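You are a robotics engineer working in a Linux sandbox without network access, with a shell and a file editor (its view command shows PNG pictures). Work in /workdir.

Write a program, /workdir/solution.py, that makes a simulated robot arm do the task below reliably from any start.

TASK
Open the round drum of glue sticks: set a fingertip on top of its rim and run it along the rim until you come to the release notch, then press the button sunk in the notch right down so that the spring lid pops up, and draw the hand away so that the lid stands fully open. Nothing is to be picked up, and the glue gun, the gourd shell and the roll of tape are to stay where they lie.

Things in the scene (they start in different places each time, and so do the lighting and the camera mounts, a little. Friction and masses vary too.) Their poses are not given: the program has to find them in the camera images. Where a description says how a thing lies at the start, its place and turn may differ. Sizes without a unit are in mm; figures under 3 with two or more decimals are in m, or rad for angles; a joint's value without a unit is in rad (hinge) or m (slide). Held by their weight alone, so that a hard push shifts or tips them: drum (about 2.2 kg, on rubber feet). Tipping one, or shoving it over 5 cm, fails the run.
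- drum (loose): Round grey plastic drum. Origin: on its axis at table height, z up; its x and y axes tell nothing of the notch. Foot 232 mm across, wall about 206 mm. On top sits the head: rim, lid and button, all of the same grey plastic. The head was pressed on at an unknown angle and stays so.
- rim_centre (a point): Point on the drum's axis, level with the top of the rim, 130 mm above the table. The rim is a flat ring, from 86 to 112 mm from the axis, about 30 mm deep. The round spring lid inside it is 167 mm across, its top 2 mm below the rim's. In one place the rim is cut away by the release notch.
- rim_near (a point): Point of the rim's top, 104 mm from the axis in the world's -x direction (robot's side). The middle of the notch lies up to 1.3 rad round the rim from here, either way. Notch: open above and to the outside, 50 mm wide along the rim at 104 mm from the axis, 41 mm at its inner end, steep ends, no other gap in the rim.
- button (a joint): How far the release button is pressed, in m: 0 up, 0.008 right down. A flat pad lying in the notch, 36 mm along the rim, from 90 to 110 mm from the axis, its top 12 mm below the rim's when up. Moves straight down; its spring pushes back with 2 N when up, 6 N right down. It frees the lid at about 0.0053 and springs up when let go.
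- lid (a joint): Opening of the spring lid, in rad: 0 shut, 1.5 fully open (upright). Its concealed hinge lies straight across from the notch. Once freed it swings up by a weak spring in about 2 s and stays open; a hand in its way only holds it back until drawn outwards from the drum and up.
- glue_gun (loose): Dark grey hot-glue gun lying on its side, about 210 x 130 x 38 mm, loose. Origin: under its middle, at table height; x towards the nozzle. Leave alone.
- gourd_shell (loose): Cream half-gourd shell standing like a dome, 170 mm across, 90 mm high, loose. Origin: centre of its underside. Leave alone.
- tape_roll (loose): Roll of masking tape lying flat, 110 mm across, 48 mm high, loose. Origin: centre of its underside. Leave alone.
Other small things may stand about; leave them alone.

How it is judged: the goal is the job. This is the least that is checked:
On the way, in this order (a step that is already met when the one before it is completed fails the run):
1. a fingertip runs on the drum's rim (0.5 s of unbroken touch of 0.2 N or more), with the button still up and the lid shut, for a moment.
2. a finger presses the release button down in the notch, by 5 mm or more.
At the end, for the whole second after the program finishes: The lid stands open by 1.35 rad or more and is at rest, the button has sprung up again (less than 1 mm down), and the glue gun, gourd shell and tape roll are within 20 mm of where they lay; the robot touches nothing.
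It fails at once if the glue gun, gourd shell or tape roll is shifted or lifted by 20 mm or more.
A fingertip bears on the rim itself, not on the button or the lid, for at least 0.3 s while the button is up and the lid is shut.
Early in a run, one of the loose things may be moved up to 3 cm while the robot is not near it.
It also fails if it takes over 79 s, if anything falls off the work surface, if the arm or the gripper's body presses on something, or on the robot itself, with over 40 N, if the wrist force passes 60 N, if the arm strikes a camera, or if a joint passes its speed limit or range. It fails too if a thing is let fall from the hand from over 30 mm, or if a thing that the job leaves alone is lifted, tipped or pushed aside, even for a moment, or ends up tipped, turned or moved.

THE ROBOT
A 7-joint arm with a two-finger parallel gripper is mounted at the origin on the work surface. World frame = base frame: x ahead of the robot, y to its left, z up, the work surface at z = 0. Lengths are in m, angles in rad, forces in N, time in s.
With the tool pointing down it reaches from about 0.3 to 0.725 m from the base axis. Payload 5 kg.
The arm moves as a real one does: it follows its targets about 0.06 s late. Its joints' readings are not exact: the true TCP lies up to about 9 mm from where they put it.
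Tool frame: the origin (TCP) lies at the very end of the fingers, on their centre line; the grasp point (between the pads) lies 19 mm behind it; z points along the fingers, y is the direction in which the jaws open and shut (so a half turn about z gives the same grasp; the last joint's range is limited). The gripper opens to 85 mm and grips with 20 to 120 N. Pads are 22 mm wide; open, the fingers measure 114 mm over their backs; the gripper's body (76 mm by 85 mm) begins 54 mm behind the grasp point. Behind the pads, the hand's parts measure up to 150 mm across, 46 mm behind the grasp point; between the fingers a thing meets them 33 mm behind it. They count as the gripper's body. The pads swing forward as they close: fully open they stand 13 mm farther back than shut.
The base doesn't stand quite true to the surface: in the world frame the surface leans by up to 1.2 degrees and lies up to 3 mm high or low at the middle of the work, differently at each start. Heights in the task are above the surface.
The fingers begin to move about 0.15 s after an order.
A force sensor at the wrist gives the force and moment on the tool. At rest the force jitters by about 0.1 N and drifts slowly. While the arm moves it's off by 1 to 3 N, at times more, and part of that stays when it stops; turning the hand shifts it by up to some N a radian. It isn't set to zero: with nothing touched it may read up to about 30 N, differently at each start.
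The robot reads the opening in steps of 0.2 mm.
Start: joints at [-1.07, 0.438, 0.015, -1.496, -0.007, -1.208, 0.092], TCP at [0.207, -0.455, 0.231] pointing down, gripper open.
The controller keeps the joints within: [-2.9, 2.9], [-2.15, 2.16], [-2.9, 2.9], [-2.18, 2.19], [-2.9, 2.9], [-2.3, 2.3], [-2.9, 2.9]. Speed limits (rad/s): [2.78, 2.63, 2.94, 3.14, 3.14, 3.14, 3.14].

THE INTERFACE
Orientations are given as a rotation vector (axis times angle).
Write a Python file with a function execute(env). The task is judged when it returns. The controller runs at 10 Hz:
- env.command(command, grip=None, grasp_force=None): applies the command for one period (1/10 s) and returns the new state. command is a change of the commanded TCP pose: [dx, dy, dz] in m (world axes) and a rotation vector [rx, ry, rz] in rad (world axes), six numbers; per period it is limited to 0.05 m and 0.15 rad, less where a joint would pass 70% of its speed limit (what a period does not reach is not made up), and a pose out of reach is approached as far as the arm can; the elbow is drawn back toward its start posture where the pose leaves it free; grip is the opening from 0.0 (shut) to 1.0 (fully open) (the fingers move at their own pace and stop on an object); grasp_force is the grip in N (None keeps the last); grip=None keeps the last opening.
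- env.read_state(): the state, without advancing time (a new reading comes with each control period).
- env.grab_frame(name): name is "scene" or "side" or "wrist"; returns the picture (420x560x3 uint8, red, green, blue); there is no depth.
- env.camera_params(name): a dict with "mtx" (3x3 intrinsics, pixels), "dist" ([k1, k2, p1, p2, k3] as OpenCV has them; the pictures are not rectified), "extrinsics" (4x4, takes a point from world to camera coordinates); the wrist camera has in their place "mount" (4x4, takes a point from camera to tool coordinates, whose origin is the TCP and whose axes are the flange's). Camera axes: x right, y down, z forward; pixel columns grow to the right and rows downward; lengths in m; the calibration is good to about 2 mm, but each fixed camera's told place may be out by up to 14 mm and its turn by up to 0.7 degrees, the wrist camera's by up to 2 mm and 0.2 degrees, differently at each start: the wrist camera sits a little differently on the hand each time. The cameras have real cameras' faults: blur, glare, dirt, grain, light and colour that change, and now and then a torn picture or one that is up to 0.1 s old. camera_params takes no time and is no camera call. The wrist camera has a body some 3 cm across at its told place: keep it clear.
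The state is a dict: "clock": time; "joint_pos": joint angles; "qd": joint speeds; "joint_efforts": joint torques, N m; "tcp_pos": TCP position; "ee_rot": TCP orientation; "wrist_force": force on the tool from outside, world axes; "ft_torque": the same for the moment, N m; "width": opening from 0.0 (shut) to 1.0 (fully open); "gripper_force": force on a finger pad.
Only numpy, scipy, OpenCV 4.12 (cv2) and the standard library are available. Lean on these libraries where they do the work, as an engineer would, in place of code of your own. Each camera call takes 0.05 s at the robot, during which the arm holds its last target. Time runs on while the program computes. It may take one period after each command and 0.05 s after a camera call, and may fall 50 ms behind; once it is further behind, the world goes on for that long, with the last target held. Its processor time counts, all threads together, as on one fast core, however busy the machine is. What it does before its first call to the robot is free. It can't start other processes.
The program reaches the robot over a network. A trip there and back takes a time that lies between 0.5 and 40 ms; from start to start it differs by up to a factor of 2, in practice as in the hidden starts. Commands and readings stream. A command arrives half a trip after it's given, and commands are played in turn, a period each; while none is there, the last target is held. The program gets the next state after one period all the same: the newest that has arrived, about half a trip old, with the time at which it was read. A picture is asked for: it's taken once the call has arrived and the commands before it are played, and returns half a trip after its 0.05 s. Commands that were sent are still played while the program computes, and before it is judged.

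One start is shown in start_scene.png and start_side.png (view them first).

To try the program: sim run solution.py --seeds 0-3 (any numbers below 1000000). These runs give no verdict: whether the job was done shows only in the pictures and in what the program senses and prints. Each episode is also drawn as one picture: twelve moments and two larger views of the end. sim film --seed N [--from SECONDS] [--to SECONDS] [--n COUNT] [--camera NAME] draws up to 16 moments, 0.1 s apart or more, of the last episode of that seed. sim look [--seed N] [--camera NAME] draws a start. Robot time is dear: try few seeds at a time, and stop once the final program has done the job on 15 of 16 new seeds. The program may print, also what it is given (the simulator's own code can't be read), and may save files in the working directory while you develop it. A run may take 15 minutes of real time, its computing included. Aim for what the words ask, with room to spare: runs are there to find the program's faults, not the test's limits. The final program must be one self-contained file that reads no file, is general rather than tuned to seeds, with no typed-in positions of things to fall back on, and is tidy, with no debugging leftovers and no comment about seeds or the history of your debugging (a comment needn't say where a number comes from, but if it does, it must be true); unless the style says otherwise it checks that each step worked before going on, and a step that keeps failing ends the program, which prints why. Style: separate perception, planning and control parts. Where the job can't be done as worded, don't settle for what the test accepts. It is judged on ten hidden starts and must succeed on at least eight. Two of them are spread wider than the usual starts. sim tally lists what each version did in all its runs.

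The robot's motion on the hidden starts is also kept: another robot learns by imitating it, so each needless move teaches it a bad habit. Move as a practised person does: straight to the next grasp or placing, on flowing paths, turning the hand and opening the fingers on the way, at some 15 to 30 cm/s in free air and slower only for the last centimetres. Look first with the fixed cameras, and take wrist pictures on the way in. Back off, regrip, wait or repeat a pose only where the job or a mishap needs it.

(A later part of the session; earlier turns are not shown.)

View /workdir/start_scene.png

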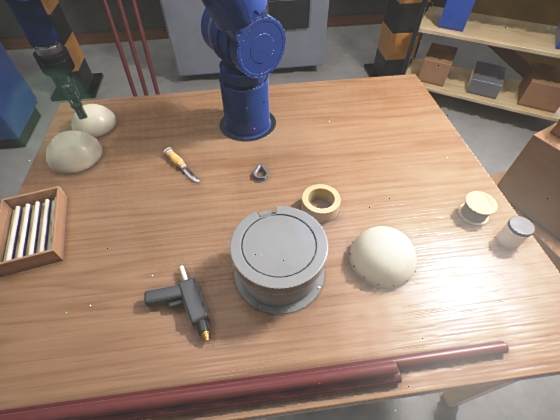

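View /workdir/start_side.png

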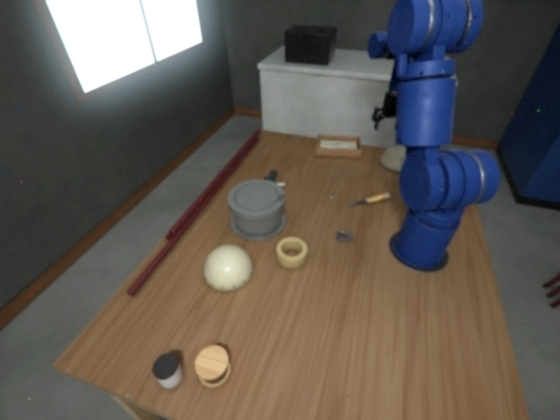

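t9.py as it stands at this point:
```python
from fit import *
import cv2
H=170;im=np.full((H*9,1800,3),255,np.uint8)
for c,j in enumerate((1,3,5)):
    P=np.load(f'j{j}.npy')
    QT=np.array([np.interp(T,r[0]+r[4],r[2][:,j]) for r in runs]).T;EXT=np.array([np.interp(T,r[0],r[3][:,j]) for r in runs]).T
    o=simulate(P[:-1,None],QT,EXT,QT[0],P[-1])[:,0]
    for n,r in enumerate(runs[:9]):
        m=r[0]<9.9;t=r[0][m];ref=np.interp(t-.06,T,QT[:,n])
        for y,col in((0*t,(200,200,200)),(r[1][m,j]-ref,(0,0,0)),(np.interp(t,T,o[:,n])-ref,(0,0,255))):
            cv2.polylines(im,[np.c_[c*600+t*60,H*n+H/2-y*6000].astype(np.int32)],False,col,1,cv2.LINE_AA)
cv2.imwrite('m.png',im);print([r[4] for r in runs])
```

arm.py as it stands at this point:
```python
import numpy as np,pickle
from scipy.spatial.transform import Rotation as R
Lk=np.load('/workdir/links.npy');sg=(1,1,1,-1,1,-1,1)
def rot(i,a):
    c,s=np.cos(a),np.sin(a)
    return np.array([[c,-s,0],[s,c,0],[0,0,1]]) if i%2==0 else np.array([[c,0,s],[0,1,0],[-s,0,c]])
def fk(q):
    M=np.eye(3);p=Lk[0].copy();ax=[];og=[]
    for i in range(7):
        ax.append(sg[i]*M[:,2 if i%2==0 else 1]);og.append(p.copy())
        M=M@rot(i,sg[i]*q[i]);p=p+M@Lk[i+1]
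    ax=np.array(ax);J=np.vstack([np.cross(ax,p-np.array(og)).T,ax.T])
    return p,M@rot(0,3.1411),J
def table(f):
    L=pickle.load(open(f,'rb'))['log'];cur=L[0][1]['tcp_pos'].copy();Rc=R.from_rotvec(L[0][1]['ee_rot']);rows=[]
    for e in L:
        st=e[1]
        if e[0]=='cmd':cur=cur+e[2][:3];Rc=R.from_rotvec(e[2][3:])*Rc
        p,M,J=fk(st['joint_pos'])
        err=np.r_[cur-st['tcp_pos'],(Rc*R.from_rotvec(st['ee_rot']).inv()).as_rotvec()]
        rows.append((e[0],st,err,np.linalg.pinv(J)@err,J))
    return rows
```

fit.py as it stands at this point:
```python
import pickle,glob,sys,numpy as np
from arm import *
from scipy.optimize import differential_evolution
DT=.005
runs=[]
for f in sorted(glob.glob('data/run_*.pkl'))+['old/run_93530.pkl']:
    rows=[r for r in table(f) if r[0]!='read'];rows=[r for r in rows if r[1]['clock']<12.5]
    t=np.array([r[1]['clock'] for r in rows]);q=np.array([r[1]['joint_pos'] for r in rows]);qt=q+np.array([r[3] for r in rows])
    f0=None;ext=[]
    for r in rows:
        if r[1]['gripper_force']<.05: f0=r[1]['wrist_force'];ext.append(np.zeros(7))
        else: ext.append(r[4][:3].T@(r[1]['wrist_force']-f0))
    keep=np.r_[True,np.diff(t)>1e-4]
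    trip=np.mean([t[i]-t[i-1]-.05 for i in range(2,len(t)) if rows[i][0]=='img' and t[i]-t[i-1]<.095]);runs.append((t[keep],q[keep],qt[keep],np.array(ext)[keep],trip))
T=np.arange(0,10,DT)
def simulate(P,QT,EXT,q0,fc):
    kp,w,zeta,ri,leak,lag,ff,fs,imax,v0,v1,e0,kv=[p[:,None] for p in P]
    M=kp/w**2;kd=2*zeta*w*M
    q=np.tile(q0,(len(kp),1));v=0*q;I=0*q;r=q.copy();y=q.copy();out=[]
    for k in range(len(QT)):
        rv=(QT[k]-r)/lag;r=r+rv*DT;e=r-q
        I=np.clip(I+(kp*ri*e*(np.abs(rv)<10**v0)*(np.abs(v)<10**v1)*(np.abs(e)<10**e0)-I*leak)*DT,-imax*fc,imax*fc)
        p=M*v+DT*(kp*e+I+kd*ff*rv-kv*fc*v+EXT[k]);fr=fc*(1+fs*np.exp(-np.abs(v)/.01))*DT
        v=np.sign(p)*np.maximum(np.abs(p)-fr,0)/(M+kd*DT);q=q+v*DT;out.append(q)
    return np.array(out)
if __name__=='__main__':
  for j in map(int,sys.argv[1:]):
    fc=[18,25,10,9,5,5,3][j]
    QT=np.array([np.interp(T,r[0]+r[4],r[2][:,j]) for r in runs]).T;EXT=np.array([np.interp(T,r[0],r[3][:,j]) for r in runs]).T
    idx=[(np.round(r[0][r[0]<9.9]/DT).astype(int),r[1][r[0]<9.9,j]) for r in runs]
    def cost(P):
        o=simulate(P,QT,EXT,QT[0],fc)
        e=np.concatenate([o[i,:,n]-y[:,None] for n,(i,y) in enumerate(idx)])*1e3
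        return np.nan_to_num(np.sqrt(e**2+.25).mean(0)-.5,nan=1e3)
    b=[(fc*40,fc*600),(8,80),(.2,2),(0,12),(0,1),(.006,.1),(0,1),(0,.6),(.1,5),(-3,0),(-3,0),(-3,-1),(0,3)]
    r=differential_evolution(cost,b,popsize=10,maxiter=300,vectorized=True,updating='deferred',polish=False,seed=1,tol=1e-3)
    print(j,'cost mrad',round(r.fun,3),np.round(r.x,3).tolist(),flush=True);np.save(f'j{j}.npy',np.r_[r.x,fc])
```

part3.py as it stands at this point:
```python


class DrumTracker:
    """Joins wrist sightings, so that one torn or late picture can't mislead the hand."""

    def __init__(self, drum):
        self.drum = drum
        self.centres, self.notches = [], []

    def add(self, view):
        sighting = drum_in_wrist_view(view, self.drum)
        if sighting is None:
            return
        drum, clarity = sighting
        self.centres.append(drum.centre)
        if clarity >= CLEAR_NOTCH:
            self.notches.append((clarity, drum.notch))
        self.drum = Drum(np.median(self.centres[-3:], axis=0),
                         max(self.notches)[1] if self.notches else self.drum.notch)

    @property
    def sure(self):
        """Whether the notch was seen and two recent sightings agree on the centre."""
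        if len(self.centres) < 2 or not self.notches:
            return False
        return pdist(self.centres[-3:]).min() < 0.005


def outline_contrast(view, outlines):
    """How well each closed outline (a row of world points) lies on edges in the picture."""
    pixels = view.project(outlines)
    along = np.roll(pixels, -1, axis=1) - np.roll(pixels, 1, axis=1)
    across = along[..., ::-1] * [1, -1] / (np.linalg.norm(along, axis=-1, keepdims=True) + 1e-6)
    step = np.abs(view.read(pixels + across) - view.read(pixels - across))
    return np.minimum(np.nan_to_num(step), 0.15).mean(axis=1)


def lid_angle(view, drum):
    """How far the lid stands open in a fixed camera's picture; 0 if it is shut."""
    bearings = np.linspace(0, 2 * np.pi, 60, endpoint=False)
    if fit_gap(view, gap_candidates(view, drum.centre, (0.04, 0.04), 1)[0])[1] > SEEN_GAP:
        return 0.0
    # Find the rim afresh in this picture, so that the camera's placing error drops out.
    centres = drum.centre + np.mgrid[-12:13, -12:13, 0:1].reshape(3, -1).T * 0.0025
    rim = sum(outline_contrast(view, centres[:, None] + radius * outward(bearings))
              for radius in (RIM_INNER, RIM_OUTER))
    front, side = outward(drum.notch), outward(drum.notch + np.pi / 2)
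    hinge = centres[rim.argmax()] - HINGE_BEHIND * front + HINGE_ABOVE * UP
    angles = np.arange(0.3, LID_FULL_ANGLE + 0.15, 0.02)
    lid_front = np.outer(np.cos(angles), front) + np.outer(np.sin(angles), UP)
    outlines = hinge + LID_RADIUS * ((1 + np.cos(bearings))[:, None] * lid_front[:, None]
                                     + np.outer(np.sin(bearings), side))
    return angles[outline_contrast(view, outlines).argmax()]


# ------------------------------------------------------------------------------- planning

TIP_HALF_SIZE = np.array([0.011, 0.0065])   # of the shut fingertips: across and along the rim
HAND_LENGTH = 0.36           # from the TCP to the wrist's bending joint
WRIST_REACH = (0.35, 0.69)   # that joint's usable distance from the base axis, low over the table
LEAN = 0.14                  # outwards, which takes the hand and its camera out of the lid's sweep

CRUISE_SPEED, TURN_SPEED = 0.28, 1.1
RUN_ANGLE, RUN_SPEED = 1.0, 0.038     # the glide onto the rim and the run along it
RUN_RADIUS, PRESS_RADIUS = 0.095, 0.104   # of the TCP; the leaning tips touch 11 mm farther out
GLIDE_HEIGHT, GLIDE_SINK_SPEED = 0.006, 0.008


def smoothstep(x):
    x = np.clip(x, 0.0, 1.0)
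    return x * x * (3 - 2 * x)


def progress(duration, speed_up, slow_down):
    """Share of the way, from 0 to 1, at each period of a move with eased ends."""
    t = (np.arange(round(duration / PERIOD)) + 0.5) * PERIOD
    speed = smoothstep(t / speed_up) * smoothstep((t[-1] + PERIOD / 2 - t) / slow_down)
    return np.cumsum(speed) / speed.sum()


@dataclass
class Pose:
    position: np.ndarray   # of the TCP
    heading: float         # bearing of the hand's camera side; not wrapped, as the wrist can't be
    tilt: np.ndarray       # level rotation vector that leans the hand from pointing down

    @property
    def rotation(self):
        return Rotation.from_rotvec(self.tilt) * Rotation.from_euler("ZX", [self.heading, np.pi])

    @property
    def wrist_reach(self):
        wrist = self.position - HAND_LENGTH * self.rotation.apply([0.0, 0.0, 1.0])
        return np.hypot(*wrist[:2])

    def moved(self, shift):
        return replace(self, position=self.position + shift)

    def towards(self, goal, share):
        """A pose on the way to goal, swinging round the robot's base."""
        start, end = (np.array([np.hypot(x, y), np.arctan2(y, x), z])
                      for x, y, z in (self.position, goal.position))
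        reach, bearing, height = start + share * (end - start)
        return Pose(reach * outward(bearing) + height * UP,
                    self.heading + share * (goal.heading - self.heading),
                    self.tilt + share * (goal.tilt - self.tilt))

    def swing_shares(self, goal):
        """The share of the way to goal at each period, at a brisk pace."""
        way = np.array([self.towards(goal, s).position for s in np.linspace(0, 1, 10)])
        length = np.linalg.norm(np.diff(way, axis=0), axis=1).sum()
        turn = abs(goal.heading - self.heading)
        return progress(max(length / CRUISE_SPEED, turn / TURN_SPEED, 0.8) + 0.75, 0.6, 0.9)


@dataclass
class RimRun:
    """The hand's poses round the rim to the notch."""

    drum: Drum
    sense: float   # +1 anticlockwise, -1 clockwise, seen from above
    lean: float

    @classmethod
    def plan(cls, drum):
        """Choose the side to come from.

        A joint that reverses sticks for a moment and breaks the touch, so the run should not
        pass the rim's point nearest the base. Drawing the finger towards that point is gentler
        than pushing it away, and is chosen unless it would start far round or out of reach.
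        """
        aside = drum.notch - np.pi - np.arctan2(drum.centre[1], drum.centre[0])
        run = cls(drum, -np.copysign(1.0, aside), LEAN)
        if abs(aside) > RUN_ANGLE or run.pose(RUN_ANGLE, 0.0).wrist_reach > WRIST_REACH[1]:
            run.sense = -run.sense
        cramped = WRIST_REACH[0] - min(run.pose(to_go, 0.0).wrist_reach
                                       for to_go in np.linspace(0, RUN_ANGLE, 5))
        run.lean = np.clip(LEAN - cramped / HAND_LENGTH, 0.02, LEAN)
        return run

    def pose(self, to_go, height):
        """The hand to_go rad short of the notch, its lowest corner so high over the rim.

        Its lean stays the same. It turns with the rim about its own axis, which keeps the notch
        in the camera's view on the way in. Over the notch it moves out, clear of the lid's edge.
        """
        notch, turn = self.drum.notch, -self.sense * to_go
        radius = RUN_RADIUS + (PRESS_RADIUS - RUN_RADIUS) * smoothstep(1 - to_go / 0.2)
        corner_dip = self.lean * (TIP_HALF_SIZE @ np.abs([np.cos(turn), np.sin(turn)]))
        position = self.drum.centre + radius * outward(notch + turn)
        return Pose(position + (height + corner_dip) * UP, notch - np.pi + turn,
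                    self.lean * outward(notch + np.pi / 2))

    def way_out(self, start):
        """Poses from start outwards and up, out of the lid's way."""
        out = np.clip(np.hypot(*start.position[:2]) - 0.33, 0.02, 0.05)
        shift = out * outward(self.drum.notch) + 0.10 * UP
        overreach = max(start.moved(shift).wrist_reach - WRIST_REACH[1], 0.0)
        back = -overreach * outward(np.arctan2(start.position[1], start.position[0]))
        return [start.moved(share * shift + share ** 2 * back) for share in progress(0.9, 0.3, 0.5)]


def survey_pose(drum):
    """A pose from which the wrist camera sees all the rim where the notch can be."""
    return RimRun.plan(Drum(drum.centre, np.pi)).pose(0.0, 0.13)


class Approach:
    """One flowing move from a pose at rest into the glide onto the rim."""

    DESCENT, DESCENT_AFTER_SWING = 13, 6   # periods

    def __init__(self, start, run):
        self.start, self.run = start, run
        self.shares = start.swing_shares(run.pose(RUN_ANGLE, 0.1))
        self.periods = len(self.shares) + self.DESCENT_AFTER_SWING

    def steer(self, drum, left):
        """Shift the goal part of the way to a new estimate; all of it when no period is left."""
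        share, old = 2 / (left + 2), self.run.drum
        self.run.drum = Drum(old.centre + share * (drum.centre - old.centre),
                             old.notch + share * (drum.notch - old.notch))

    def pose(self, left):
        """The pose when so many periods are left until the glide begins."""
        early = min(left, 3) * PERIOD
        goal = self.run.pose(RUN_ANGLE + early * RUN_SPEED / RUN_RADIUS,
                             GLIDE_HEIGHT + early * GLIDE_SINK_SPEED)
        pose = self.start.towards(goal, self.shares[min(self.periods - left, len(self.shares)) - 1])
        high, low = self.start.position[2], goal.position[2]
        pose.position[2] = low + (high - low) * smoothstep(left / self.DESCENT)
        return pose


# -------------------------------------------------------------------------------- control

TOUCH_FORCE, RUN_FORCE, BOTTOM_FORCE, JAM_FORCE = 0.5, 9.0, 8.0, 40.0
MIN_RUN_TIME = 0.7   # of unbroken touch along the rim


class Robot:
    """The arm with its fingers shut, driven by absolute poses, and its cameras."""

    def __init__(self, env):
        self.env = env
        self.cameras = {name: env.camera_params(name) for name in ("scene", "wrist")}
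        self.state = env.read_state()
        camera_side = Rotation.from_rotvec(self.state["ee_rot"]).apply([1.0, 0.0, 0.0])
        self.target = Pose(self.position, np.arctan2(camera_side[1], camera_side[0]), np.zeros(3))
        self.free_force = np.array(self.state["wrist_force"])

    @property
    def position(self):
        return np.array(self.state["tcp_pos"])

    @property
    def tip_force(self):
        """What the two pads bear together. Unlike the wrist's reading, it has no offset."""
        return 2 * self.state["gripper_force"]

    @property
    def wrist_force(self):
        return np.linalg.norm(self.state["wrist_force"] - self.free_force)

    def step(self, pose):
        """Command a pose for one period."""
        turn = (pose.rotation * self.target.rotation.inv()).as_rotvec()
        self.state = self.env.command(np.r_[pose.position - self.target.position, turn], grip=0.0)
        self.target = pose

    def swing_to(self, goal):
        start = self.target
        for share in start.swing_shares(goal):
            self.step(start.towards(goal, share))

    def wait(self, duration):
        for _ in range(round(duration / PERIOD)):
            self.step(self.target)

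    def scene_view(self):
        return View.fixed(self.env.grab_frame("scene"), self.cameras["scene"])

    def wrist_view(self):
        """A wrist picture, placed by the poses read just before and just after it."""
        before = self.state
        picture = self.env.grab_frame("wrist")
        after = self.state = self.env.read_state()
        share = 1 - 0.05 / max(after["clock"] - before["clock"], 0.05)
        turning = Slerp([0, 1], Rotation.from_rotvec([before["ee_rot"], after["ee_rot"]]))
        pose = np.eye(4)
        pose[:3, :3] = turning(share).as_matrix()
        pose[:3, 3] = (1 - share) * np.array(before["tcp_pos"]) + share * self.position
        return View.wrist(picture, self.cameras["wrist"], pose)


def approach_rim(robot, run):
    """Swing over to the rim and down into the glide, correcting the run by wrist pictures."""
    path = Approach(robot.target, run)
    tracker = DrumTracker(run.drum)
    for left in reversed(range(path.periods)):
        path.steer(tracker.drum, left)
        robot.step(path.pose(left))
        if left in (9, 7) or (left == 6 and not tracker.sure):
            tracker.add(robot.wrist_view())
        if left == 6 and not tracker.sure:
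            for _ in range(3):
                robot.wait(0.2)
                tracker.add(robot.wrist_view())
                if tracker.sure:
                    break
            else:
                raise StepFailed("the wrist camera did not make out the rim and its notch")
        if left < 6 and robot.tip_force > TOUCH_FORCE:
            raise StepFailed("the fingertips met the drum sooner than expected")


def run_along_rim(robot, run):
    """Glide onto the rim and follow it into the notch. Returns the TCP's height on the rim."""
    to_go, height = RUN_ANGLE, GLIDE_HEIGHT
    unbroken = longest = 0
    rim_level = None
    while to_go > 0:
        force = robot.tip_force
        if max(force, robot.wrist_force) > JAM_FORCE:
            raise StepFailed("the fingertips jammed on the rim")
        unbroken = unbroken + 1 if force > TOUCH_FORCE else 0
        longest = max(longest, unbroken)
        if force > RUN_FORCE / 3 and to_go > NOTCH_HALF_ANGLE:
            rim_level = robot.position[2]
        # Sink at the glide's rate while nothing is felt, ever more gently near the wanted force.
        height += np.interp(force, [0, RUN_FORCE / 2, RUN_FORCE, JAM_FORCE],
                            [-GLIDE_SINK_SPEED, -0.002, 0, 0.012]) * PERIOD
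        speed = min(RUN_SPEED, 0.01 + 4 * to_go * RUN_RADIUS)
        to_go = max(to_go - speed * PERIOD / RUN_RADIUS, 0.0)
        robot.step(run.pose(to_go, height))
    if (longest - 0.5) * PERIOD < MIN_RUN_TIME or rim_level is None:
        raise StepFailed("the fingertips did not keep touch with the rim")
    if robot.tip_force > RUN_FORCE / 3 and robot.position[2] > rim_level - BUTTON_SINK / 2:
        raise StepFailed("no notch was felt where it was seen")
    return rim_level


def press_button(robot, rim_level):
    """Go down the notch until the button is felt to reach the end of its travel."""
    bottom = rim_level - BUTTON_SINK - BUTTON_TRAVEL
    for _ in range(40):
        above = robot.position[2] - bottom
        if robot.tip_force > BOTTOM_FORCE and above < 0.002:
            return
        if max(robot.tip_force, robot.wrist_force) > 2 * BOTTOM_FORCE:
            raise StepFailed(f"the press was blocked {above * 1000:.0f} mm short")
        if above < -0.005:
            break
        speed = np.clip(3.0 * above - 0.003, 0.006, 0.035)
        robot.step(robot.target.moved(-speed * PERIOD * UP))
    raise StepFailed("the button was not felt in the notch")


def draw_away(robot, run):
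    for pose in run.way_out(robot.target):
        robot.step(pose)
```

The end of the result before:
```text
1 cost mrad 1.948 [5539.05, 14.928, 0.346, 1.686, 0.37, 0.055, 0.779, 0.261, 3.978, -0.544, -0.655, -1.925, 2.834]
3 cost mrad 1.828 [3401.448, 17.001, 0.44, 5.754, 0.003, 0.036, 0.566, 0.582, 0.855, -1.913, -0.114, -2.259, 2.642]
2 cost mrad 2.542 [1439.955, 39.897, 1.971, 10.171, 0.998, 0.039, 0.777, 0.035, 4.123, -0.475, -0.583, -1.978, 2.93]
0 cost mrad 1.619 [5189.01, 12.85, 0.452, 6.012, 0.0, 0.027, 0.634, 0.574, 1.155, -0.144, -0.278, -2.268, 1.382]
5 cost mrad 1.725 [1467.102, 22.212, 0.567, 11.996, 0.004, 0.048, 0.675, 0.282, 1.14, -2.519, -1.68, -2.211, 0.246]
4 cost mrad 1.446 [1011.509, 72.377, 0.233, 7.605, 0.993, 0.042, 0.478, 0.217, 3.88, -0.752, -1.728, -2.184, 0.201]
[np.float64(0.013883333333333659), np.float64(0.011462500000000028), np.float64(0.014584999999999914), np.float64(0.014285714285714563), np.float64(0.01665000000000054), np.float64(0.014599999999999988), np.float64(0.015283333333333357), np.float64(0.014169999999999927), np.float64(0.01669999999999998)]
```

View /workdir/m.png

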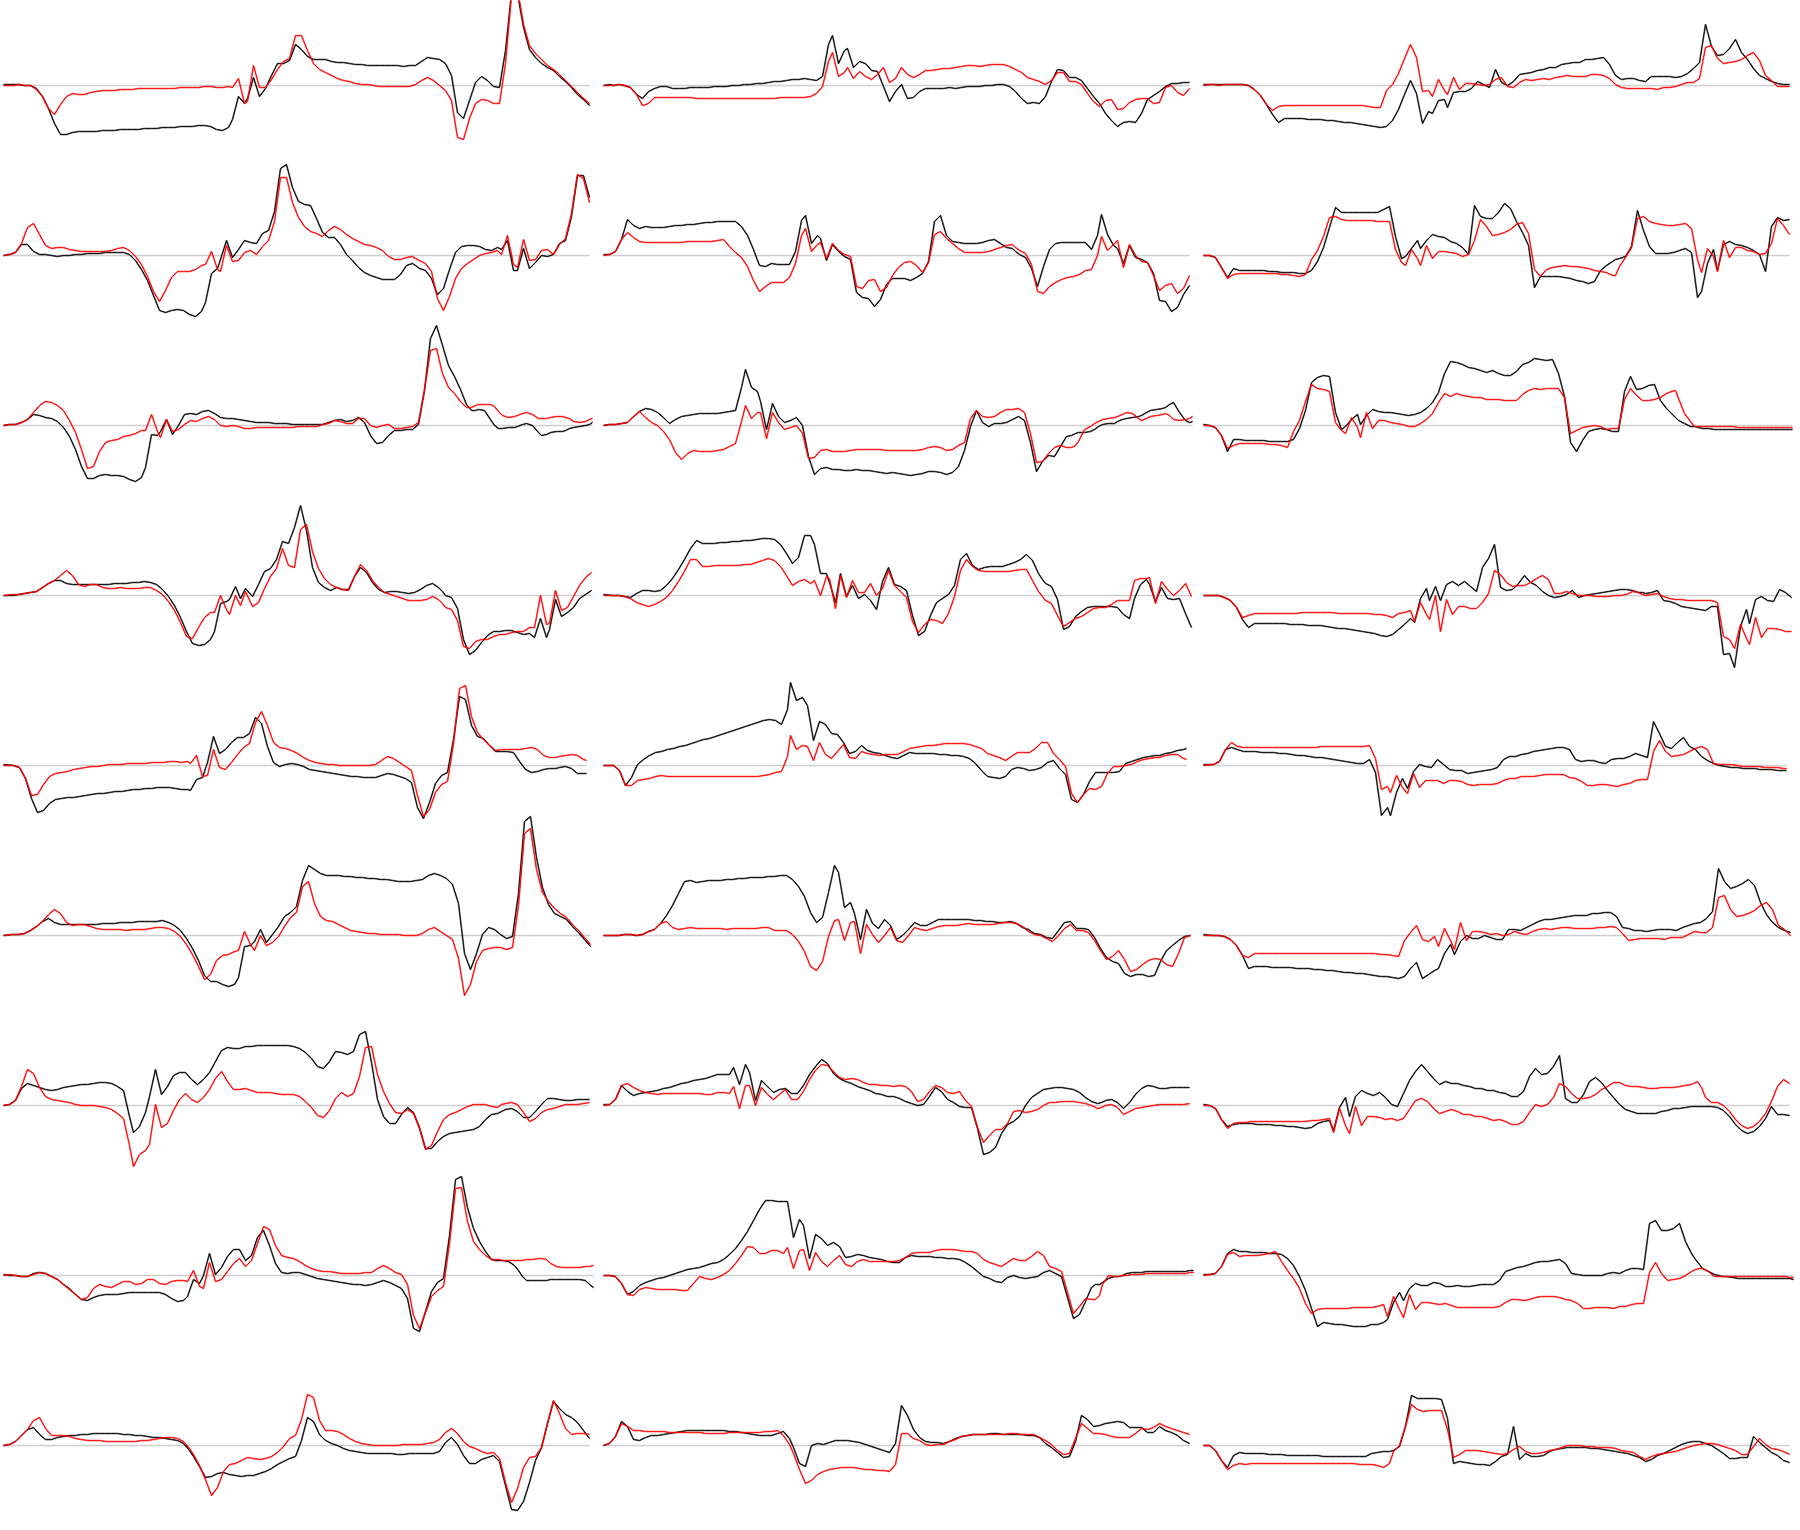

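```bash
cd /workdir; python3 - <<'E'
s=open('fit.py').read()
s=s.replace("imax,v0,v1,e0,kv=","imax,g0,dl,e0,kv=").replace("(-3,0),(-3,0),(-3,-1),(0,3)]","(-1,1),(-.05,.08),(-2.7,-2),(0,3)]")
s=s.replace("*(np.abs(rv)<10**v0)*(np.abs(v)<10**v1)*(np.abs(e)<10**e0)","*(np.abs(e+dl*rv)<10**e0)").replace("kp*e+I+","kp*e+I+g0*fc+").replace("(0,12),(0,1)","(1,15),(0,.3)")
open('fit.py','w').write(s)
E
export OMP_NUM_THREADS=1; (python3 fit.py 0 4 & python3 fit.py 1 & python3 fit.py 2 5 & python3 fit.py 3 & wait); python3 t9.py
```

View /workdir/m.png

```text
1 cost mrad 1.954 [5257.4, 15.73, 0.451, 1.866, 0.025, 0.075, 0.932, 0.243, 3.383, -0.487, -0.008, -2.003, 0.233]
3 cost mrad 1.406 [2114.235, 19.108, 0.711, 1.866, 0.298, 0.063, 1.0, 0.53, 2.764, 0.999, -0.05, -2.29, 0.031]
0 cost mrad 1.35 [10201.383, 17.072, 0.702, 2.338, 0.005, 0.059, 0.933, 0.043, 4.215, -0.229, -0.014, -2.411, 2.761]
2 cost mrad 1.55 [3413.394, 73.871, 0.945, 14.914, 0.288, 0.034, 0.041, 0.574, 2.281, -0.882, -0.018, -2.589, 2.863]
4 cost mrad 1.267 [1196.822, 30.142, 1.978, 13.171, 0.298, 0.051, 0.989, 0.006, 1.599, 1.0, 0.078, -2.192, 0.669]
5 cost mrad 1.042 [1112.878, 50.234, 1.723, 1.009, 0.025, 0.048, 0.797, 0.08, 4.475, -0.492, -0.042, -2.348, 1.73]
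[np.float64(0.013883333333333659), np.float64(0.011462500000000028), np.float64(0.014584999999999914), np.float64(0.014285714285714563), np.float64(0.01665000000000054), np.float64(0.014599999999999988), np.float64(0.015283333333333357), np.float64(0.014169999999999927), np.float64(0.01669999999999998)]
```

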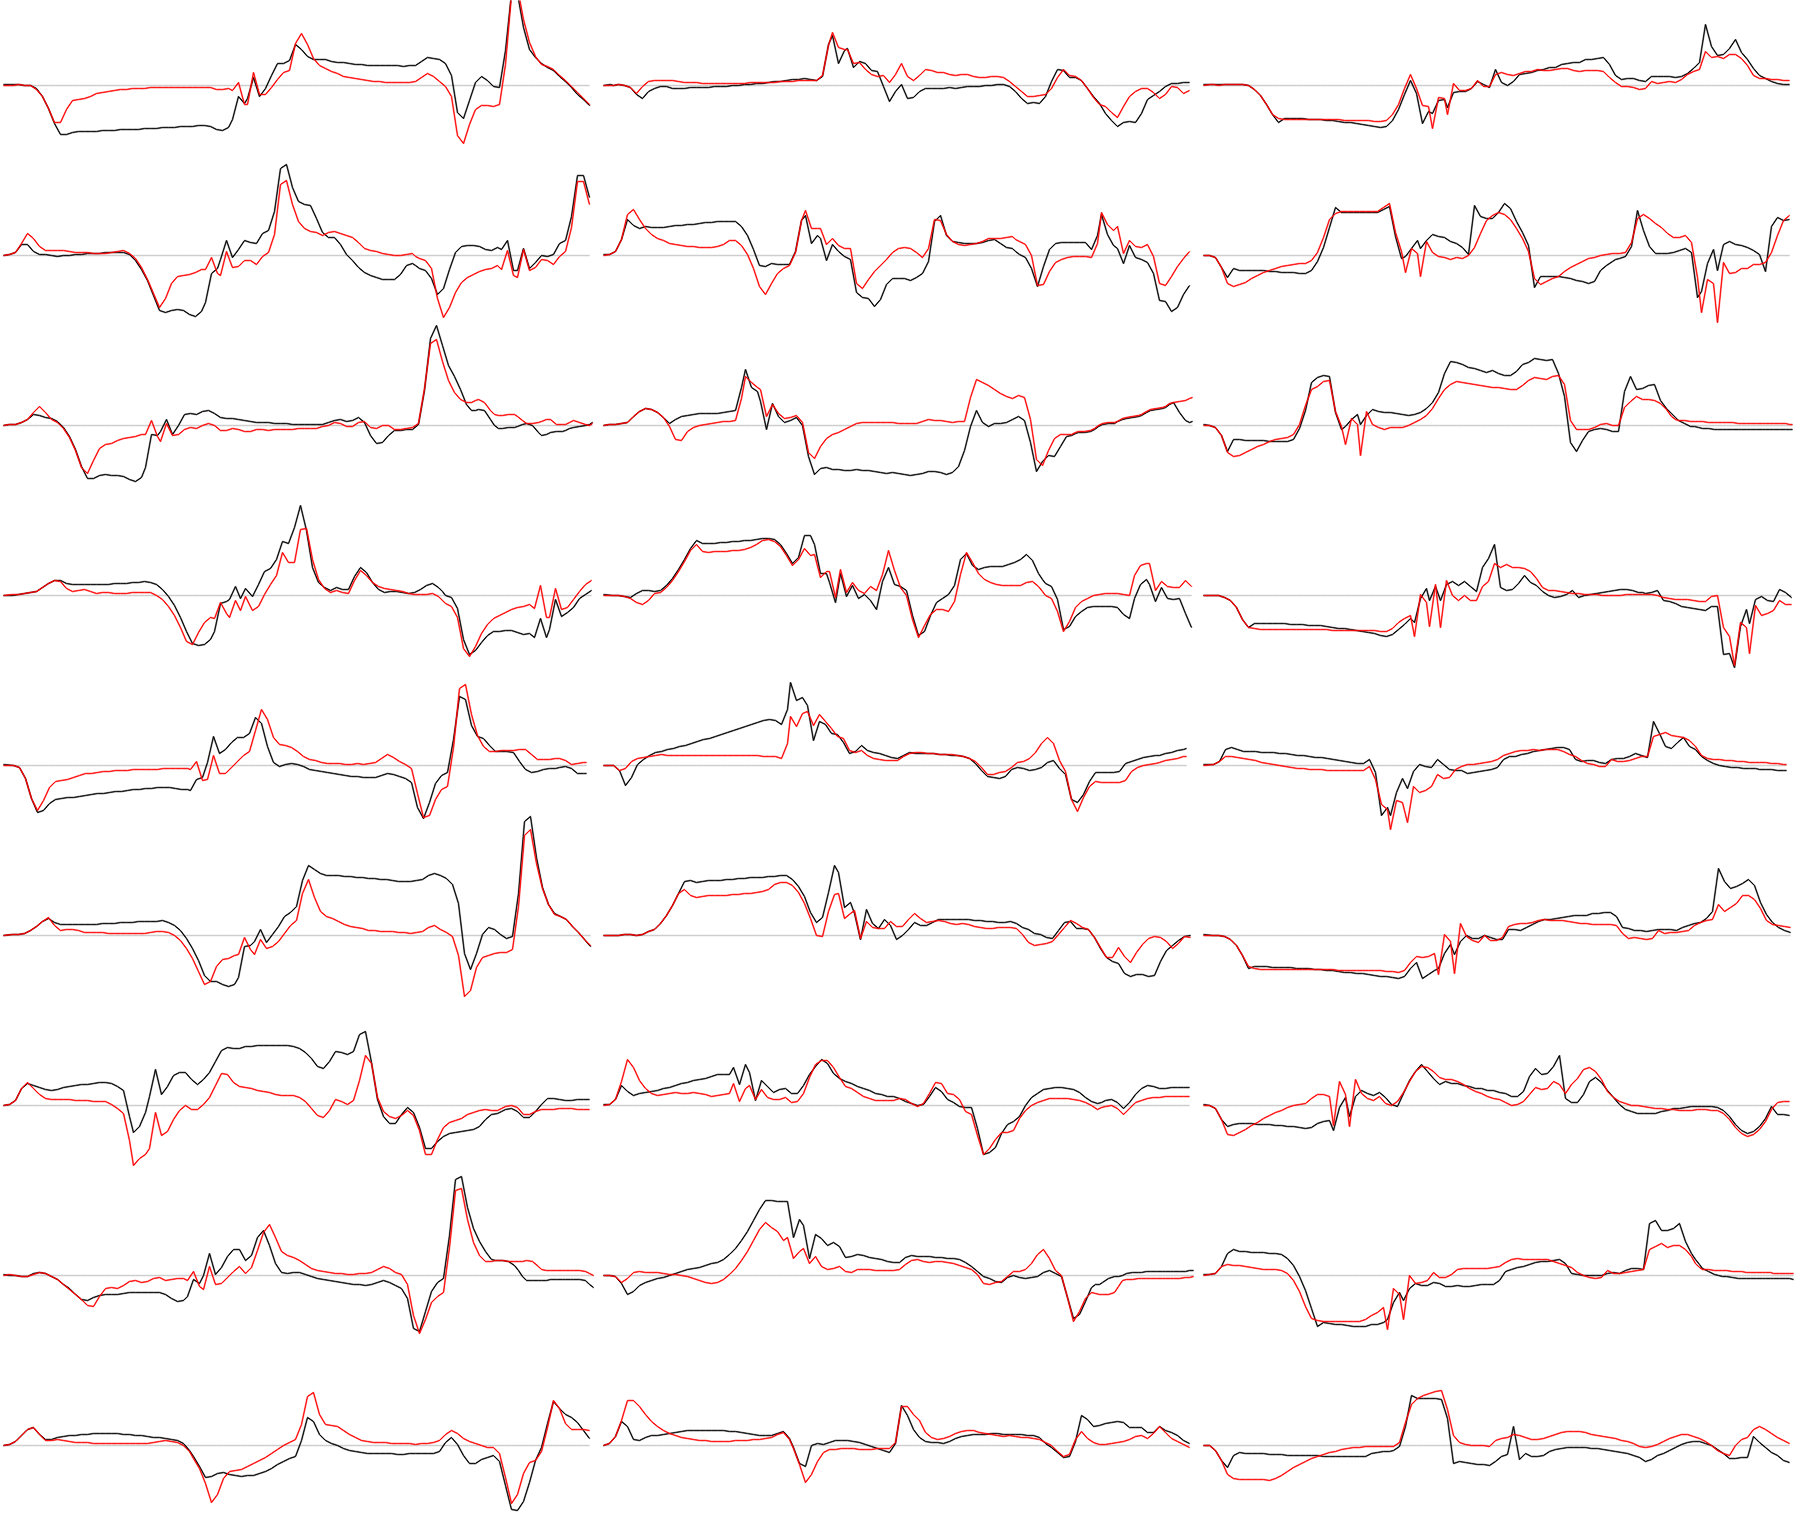

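```bash
cd /workdir; cat > mock.py <<'E'
import numpy as np,importlib,sys,io,contextlib
from scipy.spatial.transform import Rotation as R
from arm import fk
Q0=np.array([-1.07,.438,.015,-1.496,-.007,-1.208,.092]);DT=.0025
class Env:
    def __init__(s,seed):
        g=s.g=np.random.default_rng(seed);u=g.uniform
        s.kp=np.array([10000,5300,2800,2300,800,900,500.])*u(.85,1.15,7);w=np.array([17,16,22,20,35,40,50]);s.M=s.kp/w**2
        s.kd=2*np.array([.6,.5,.8,.65,.9,.9,1])*w*s.M;s.fc=np.array([18,25,10,9,5,5,2.])*u(.85,1.25,7)
        s.ri=u(1.5,4.5);s.gate=u(.004,.011);s.g0=s.fc*u(-.6,.6,7);s.trip=int(u(1,10))
        D=u(.49,.68);az=u(-.45,.5);s.c=np.array([D*np.cos(az),D*np.sin(az),.13+u(-.007,.005)]);s.notch=np.pi+u(-1.3,1.3)
        a=u(0,6.28);s.tilt=u(0,.022)*np.array([np.cos(a),np.sin(a)]);s.mu=u(.7,1.1);s.k=u(25e3,55e3)
        s.seen=s.c+np.r_[g.normal(0,.001,2),np.clip(g.normal(0,.0017),-.003,.003)]
        s.q=Q0.copy();s.qt=Q0.copy();s.r=Q0.copy();s.v=np.zeros(7);s.I=np.zeros(7);s.t=0;s.anchor=None;s.F=np.zeros(3);s.log=[]
        s.p,Mx,_=fk(Q0);s.R=R.from_matrix(Mx);s.state=s._st();s.pressed=0
    def _st(s):
        p,M,_=fk(s.q);return dict(clock=s.t,tcp_pos=p,ee_rot=R.from_matrix(M).as_rotvec(),wrist_force=s.F.copy(),gripper_force=s.F[2]/2,joint_pos=s.q.copy())
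    def camera_params(s,n):return {}
    def read_state(s):return s.state
    def advance(s,qt,n):
        q0=s.qt
        for k in range(n):
            if k%10==0:
                p0,M,J=fk(s.q);qa=s.q.copy();Jp=J[:3];corner=-M[:,0]*.011*np.sign(M[2,0])-M[:,1]*.0065*np.sign(M[2,1])
            tgt=q0+(qt-q0)*(k+1)/n
            rv=(tgt-s.r)/.06;s.r=s.r+rv*DT;e=s.r-s.q
            p=p0+Jp@(s.q-qa);d=p+corner-s.c;b=(np.arctan2(p[1]-s.c[1],p[0]-s.c[0])-s.notch+np.pi)%(2*np.pi)-np.pi
            pen=d[:2]@s.tilt-d[2];N=0;on=abs(b)>.22
            if on and pen>0:N=max(0,s.k*pen-150*(Jp[2]@s.v))
            elif not on and pen>.012:N=2+500*min(pen-.012,.008)+max(0,pen-.02)*15e3;s.pressed=max(s.pressed,pen-.012)
            if N>0:
                if s.anchor is None:s.anchor=p[:2].copy()
                f=(s.anchor-p[:2])*15e3;m=np.hypot(*f)
                if m>s.mu*N:f*=s.mu*N/m;s.anchor=p[:2]+f/15e3
                s.F=np.array([f[0],f[1],N])
            else:s.anchor=None;s.F=np.zeros(3)
            s.log.append((N if on else 0,b,np.hypot(*s.F[:2]) if on else 0,N))
            s.I+=s.kp*s.ri*e*(np.abs(e)<s.gate)*DT
            mom=s.M*s.v+DT*(s.kp*e+s.I+s.g0+s.kd*.9*rv+Jp.T@s.F);fr=s.fc*(1+.25*np.exp(-np.abs(s.v)/.01))*DT
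            s.v=np.sign(mom)*np.maximum(np.abs(mom)-fr,0)/(s.M+s.kd*DT);s.q=s.q+s.v*DT;s.t+=DT
            if k==n-1-s.trip:s.state=s._st()
        s.qt=qt
    def command(s,c,grip=None):
        s.p=s.p+c[:3];s.R=R.from_rotvec(c[3:])*s.R;q=s.qt.copy()
        for it in range(2):
            x,M,J=fk(q);e=np.r_[s.p-x,(s.R*R.from_matrix(M).inv()).as_rotvec()];Ji=J.T@np.linalg.inv(J@J.T+1e-5*np.eye(6))
            q=q+Ji@e+(np.eye(7)-Ji@J)[:,2]*(Q0[2]-q[2])*.07*(it==0)
        s.advance(q,40);return s.state
def episode(a):
    seed,over=a
    import sol_t as S
    for k,v in over.items():setattr(S,k,v)
    env=Env(seed)
    def wv(self):env.advance(env.qt,20+env.trip);self.state=env.state
    S.Robot.wrist_view=wv
    S.drum_in_wrist_view=lambda v,e:(S.Drum(env.seen,env.notch),10)
    robot=S.Robot(env);run=S.RimRun.plan(S.Drum(env.seen+np.r_[env.g.normal(0,.01,2),.13-env.seen[2]],env.notch+env.g.normal(0,.02)));msg=''
    try:
        S.approach_rim(robot,run);t0=env.t;S.press_button(robot,S.run_along_rim(robot,run));S.draw_away(robot,run)
    except S.StepFailed as e:msg=str(e)
    L=np.array(env.log);on=np.r_[0,L[:,0]>.2,0].astype(int);st=np.where(np.diff(on)>0)[0];en=np.where(np.diff(on)<0)[0]
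    i=(en-st).argmax() if len(st) else None
    longest=(en-st)[i]*DT if len(st) else 0;arc=abs(L[en[i]-1,1]-L[st[i],1])*105 if len(st) else 0
    drag=np.abs(np.diff(L[:,1]))[L[1:,2]>9].sum()*105
    aside=env.notch-np.pi-np.arctan2(env.c[1],env.c[0])
    return dict(seed=seed,msg=msg,peak=L[:,0].max(),longest=longest,arc=arc,drag=drag,breaks=int(((st[1:]-en[:-1])>8).sum()),t=env.t,ppeak=L[:,3].max(),aside=aside,out=aside*run.sense>0,D=np.hypot(*env.c[:2]),trace=L[::40,0])
from multiprocessing import Pool
def bench(over,n=120,verbose=False,s0=0):
    with Pool(4) as P:r=P.map(episode,[(s,over) for s in range(s0,s0+n)])
    g=lambda k:np.array([x[k] for x in r],float)
    print(over,'\n   fails',sum(bool(x['msg']) for x in r),'peak',np.percentile(g('peak'),[50,90,100]).round(0),'longest',np.percentile(g('longest'),[0,5,50]).round(2),'arc',np.percentile(g('arc'),[0,5,50]).round(0),'drag',np.percentile(g('drag'),[90,100]).round(0),'broken',(g('breaks')>0).sum(),'press',g('ppeak').max().round(0),'t',g('t').mean().round(1),flush=True)
    if verbose:
        for x in sorted(r,key=lambda x:x['longest'])[:6]+sorted(r,key=lambda x:-x['peak'])[:5]:
            tr=x['trace'];i=np.nonzero(tr)[0]
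            print(x['seed'],'aside %.2f out %d D %.2f'%(x['aside'],x['out'],x['D']),x['msg'],' '.join('%.0f'%v for v in tr[i[0]:i[-1]+1]) if len(i) else '')
    return r
E
export OMP_NUM_THREADS=1; time python3 -c "
import mock;mock.bench({},80,True)"
```

```text
{} 
   fails 7 peak [14. 27. 33.] longest [0.04 0.32 1.29] arc [ 1. 11. 53.] drag [40. 80.] broken 21 press 33.0 t 8.2
31 aside -1.43 out 1 D 0.62 the fingertips did not keep touch with the rim 
75 aside 1.34 out 1 D 0.57 the fingertips jammed on the rim 20 30
0 aside 1.34 out 1 D 0.61 the fingertips jammed on the rim 9 25 12 0 0 23 33
4 aside 1.17 out 1 D 0.58 the fingertips did not keep touch with the rim 16 20 4 2 22 26 0 0 20 27
48 aside -1.12 out 1 D 0.56 the fingertips did not keep touch with the rim 6 18 16
14 aside 1.39 out 1 D 0.62 the fingertips did not keep touch with the rim 25 25 0 0 20 24 18 0 2 22 27 8 0 1 21 27
0 aside 1.34 out 1 D 0.61 the fingertips jammed on the rim 9 25 12 0 0 23 33
14 aside 1.39 out 1 D 0.62 the fingertips did not keep touch with the rim 25 25 0 0 20 24 18 0 2 22 27 8 0 1 21 27
26 aside -0.38 out 0 D 0.67  23 5 4 5 6 7 7 8 8 8 9 9 9 9 9 9 9 9 10 10
24 aside -1.32 out 1 D 0.50 the fingertips jammed on the rim 11 24 10 0 3 20 23 16 0 0 19 29 30
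75 aside 1.34 out 1 D 0.57 the fingertips jammed on the rim 20 30

real	0m3.711s
user	0m13.405s
sys	0m0.124s
```

```bash
cd /workdir; python3 - <<'E'
s=open('part3.py').read()
a=s.index("@dataclass\nclass RimRun");b=s.index("    def way_out")
s=s[:a]+'''@dataclass
class RimRun:
    """The hand's poses round the rim to the notch."""

    drum: Drum
    sense: float   # +1 anticlockwise, -1 clockwise, seen from above
    lean: float    # outwards at the notch
    drag: float    # forwards at the notch, so that the fingertips trail

    @classmethod
    def plan(cls, drum):
        aside = drum.notch - np.pi - np.arctan2(drum.centre[1], drum.centre[0])
        inwards = -np.copysign(1.0, aside)
        options = []
        for sense, drag in ((inwards, DRAG_IN), (-inwards, DRAG_OUT)):
            if sense == inwards and abs(aside) > IN_MAX:
                continue
            for k in (1, .75, .5, .25, .1):
                for run in (cls(drum, sense, LEAN, drag * k), cls(drum, sense, LEAN * k, drag * k)):
                    reach = [run.pose(to_go, 0.0).wrist_reach for to_go in np.linspace(0, RUN_ANGLE + .1, 4)]
                    options.append((max(WRIST_REACH[0] - min(reach), max(reach) - WRIST_REACH[1], 0), len(options), run))
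        return min(options)[2]

    def pose(self, to_go, height):
        notch, turn = self.drum.notch, -self.sense * to_go
        radius = RUN_RADIUS + (PRESS_RADIUS - RUN_RADIUS) * smoothstep(1 - to_go / 0.2)
        tilt = self.lean * outward(notch + np.pi / 2) - self.sense * self.drag * outward(notch)
        pose = Pose(self.drum.centre + radius * outward(notch + turn), notch - np.pi + turn, tilt)
        corner_dip = np.abs(pose.rotation.as_matrix()[2, :2]) @ TIP_HALF_SIZE
        return pose.moved((height + corner_dip) * UP)

'''+s[b:]
a=s.index("class Approach");b=s.index("# -------------------------------------------------------------------------------- control")
ap=s[a:b]
ap=ap.replace("    DESCENT, DESCENT_AFTER_SWING = 13, 6   # periods\n\n","").replace("self.DESCENT","DESCENT").replace("min(left, 3)","min(left, LEAD)").replace("RUN_SPEED / RUN_RADIUS","AIR_SPEED / RUN_RADIUS").replace("smoothstep(left / DESCENT)","smoothstep(left / DESCENT) ** FLARE")
s=s[:a]+ap+s[b:]
s=s.replace("RUN_RADIUS, PRESS_RADIUS = 0.095,","DRAG_IN=0;DRAG_OUT=0;IN_MAX=1.0;DESCENT=15;DESCENT_AFTER_SWING=7;LEAD=4;FLARE=1.5;AIR_SPEED=.03;SLOW=.012;RELIEF=.012;GENTLE=.002;MID=.003\nRUN_RADIUS, PRESS_RADIUS = 0.099,")
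s=s.replace("GLIDE_SINK_SPEED = 0.006,","GLIDE_SINK_SPEED = 0.009,").replace("JAM_FORCE = 0.5, 9.0,","JAM_FORCE = 0.3, 5.0,")
s=s.replace("left in (9, 7) or (left == 6 and","left in (11, 9) or (left == 8 and").replace("if left == 6 and not","if left == 8 and not")
a=s.index("        height += np.interp");b=s.index("        to_go = max(to_go - speed")
s=s[:a]+'''        height += np.interp(force, [0, RUN_FORCE / 2, RUN_FORCE, 2 * RUN_FORCE, 4 * RUN_FORCE],
                            [-GLIDE_SINK_SPEED, -GENTLE, 0, MID, RELIEF]) * PERIOD
        speed = min(RUN_SPEED if longest else AIR_SPEED, 0.01 + 4 * to_go * RUN_RADIUS)
        if longest * PERIOD < MIN_RUN_TIME + .3:
            speed = np.clip((to_go - .3) * RUN_RADIUS / (MIN_RUN_TIME + .4 - unbroken * PERIOD), SLOW, speed) if to_go > .25 else speed
'''+s[b:]
open('part3.py','w').write(s)
E
cat part[1-4].py > sol_t.py; export OMP_NUM_THREADS=1; cat > b1.py <<'E'
import mock,numpy as np
def rep(o,v=False):
    r=mock.bench(o,160,v)
    for nm,m in(('in',[x for x in r if not x['out']]),('out',[x for x in r if x['out']])):
        if m:print('     ',nm,len(m),'fail',sum(bool(x['msg']) for x in m),'broken',sum(x['breaks']>0 for x in m),'peak',np.percentile([x['peak'] for x in m],[50,90,100]).round(0))
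if __name__=='__main__':
    rep({},True)
    for o in({'DRAG_OUT':.2},{'DRAG_OUT':.3},{'DRAG_OUT':.2,'DRAG_IN':.15},{'IN_MAX':1.5},{'IN_MAX':1.5,'DRAG_OUT':.25,'DRAG_IN':.2}):rep(o)
E
python3 b1.py
```

```text
{} 
   fails 20 peak [ 8. 25. 39.] longest [0.12 0.3  1.32] arc [ 1.  2. 45.] drag [ 7. 23.] broken 43 press 39.0 t 8.9
116 aside 1.40 out 1 D 0.51 the fingertips jammed on the rim 33
24 aside -1.32 out 1 D 0.50 the fingertips jammed on the rim 8 32
7 aside 1.05 out 1 D 0.50 the fingertips did not keep touch with the rim 16 22 0 0 0 23 16 0 0 9 18 4 0 0 22 17 0 0 9 19 3 0 0 21 15 0 0 15 15
89 aside 0.99 out 1 D 0.55 the fingertips did not keep touch with the rim 9 16 0 0 19 31 0 0 0 21 21 0 0 0 18 14 0 0 14 17 0 0 10 16 4 0 6 18 8
123 aside 1.03 out 1 D 0.53 the fingertips did not keep touch with the rim 25 13 0 0 10 12 0 7 18 3 0 14 16 0 0 18 15
54 aside 1.04 out 1 D 0.55 the fingertips did not keep touch with the rim 10 16 0 0 18 13 0 0 18 10 0 0 21 13 0 0 15 11 0 4 16 9
116 aside 1.40 out 1 D 0.51 the fingertips jammed on the rim 33
4 aside 1.17 out 1 D 0.58 the fingertips did not keep touch with the rim 31 21 0 0 0 0 0 12 10 0 0 17 14 4 0 0 18 16 0 0 17 11
67 aside -1.11 out 1 D 0.52 the fingertips did not keep touch with the rim 19 32 0 0 0 17 19 7 0 0 16 16 3 0 9 15 7 0 0 16 19 8 0 0 10 24
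157 aside 1.35 out 1 D 0.50 the fingertips did not keep touch with the rim 21 15 0 0 0 26 30 15 0 0 0 14 11 0 0 22 22 0 0 0 25 20 3 0 0 21 18 6
89 aside 0.99 out 1 D 0.55 the fingertips did not keep touch with the rim 9 16 0 0 19 31 0 0 0 21 21 0 0 0 18 14 0 0 14 17 0 0 10 16 4 0 6 18 8
      in 114 fail 0 broken 13 peak [ 7. 10. 23.]
      out 46 fail 20 broken 30 peak [22. 32. 39.]
{'DRAG_OUT': 0.2} 
   fails 6 peak [ 8. 19. 32.] longest [0.29 0.73 1.33] arc [ 2. 15. 47.] drag [ 5. 23.] broken 29 press 32.0 t 9.0
      in 114 fail 0 broken 13 peak [ 7. 10. 23.]
      out 46 fail 6 broken 16 peak [15. 23. 32.]
{'DRAG_OUT': 0.3} 
   fails 1 peak [ 8. 17. 37.] longest [0.42 1.03 1.33] arc [ 4. 20. 47.] drag [ 6. 23.] broken 24 press 37.0 t 9.0
      in 114 fail 0 broken 13 peak [ 7. 10. 23.]
      out 46 fail 1 broken 11 peak [13. 22. 37.]
{'DRAG_OUT': 0.2, 'DRAG_IN': 0.15} 
   fails 6 peak [ 9. 19. 32.] longest [0.29 0.86 1.33] arc [ 2. 15. 46.] drag [ 6. 23.] broken 34 press 32.0 t 9.0
      in 117 fail 0 broken 19 peak [ 8. 14. 25.]
      out 43 fail 6 broken 15 peak [15. 24. 32.]
{'IN_MAX': 1.5} 
   fails 4 peak [ 8. 17. 43.] longest [0.3  1.07 1.33] arc [ 2. 19. 47.] drag [ 6. 23.] broken 28 press 43.0 t 9.1
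      in 141 fail 1 broken 20 peak [ 7. 11. 43.]
      out 19 fail 3 broken 8 peak [15. 24. 25.]
{'IN_MAX': 1.5, 'DRAG_OUT': 0.25, 'DRAG_IN': 0.2} 
   fails 3 peak [ 9. 21. 37.] longest [0.31 0.91 1.32] arc [ 5. 21. 43.] drag [ 7. 26.] broken 35 press 37.0 t 9.2
      in 155 fail 3 broken 35 peak [ 9. 22. 37.]
      out 5 fail 0 broken 0 peak [11. 16. 17.]
```

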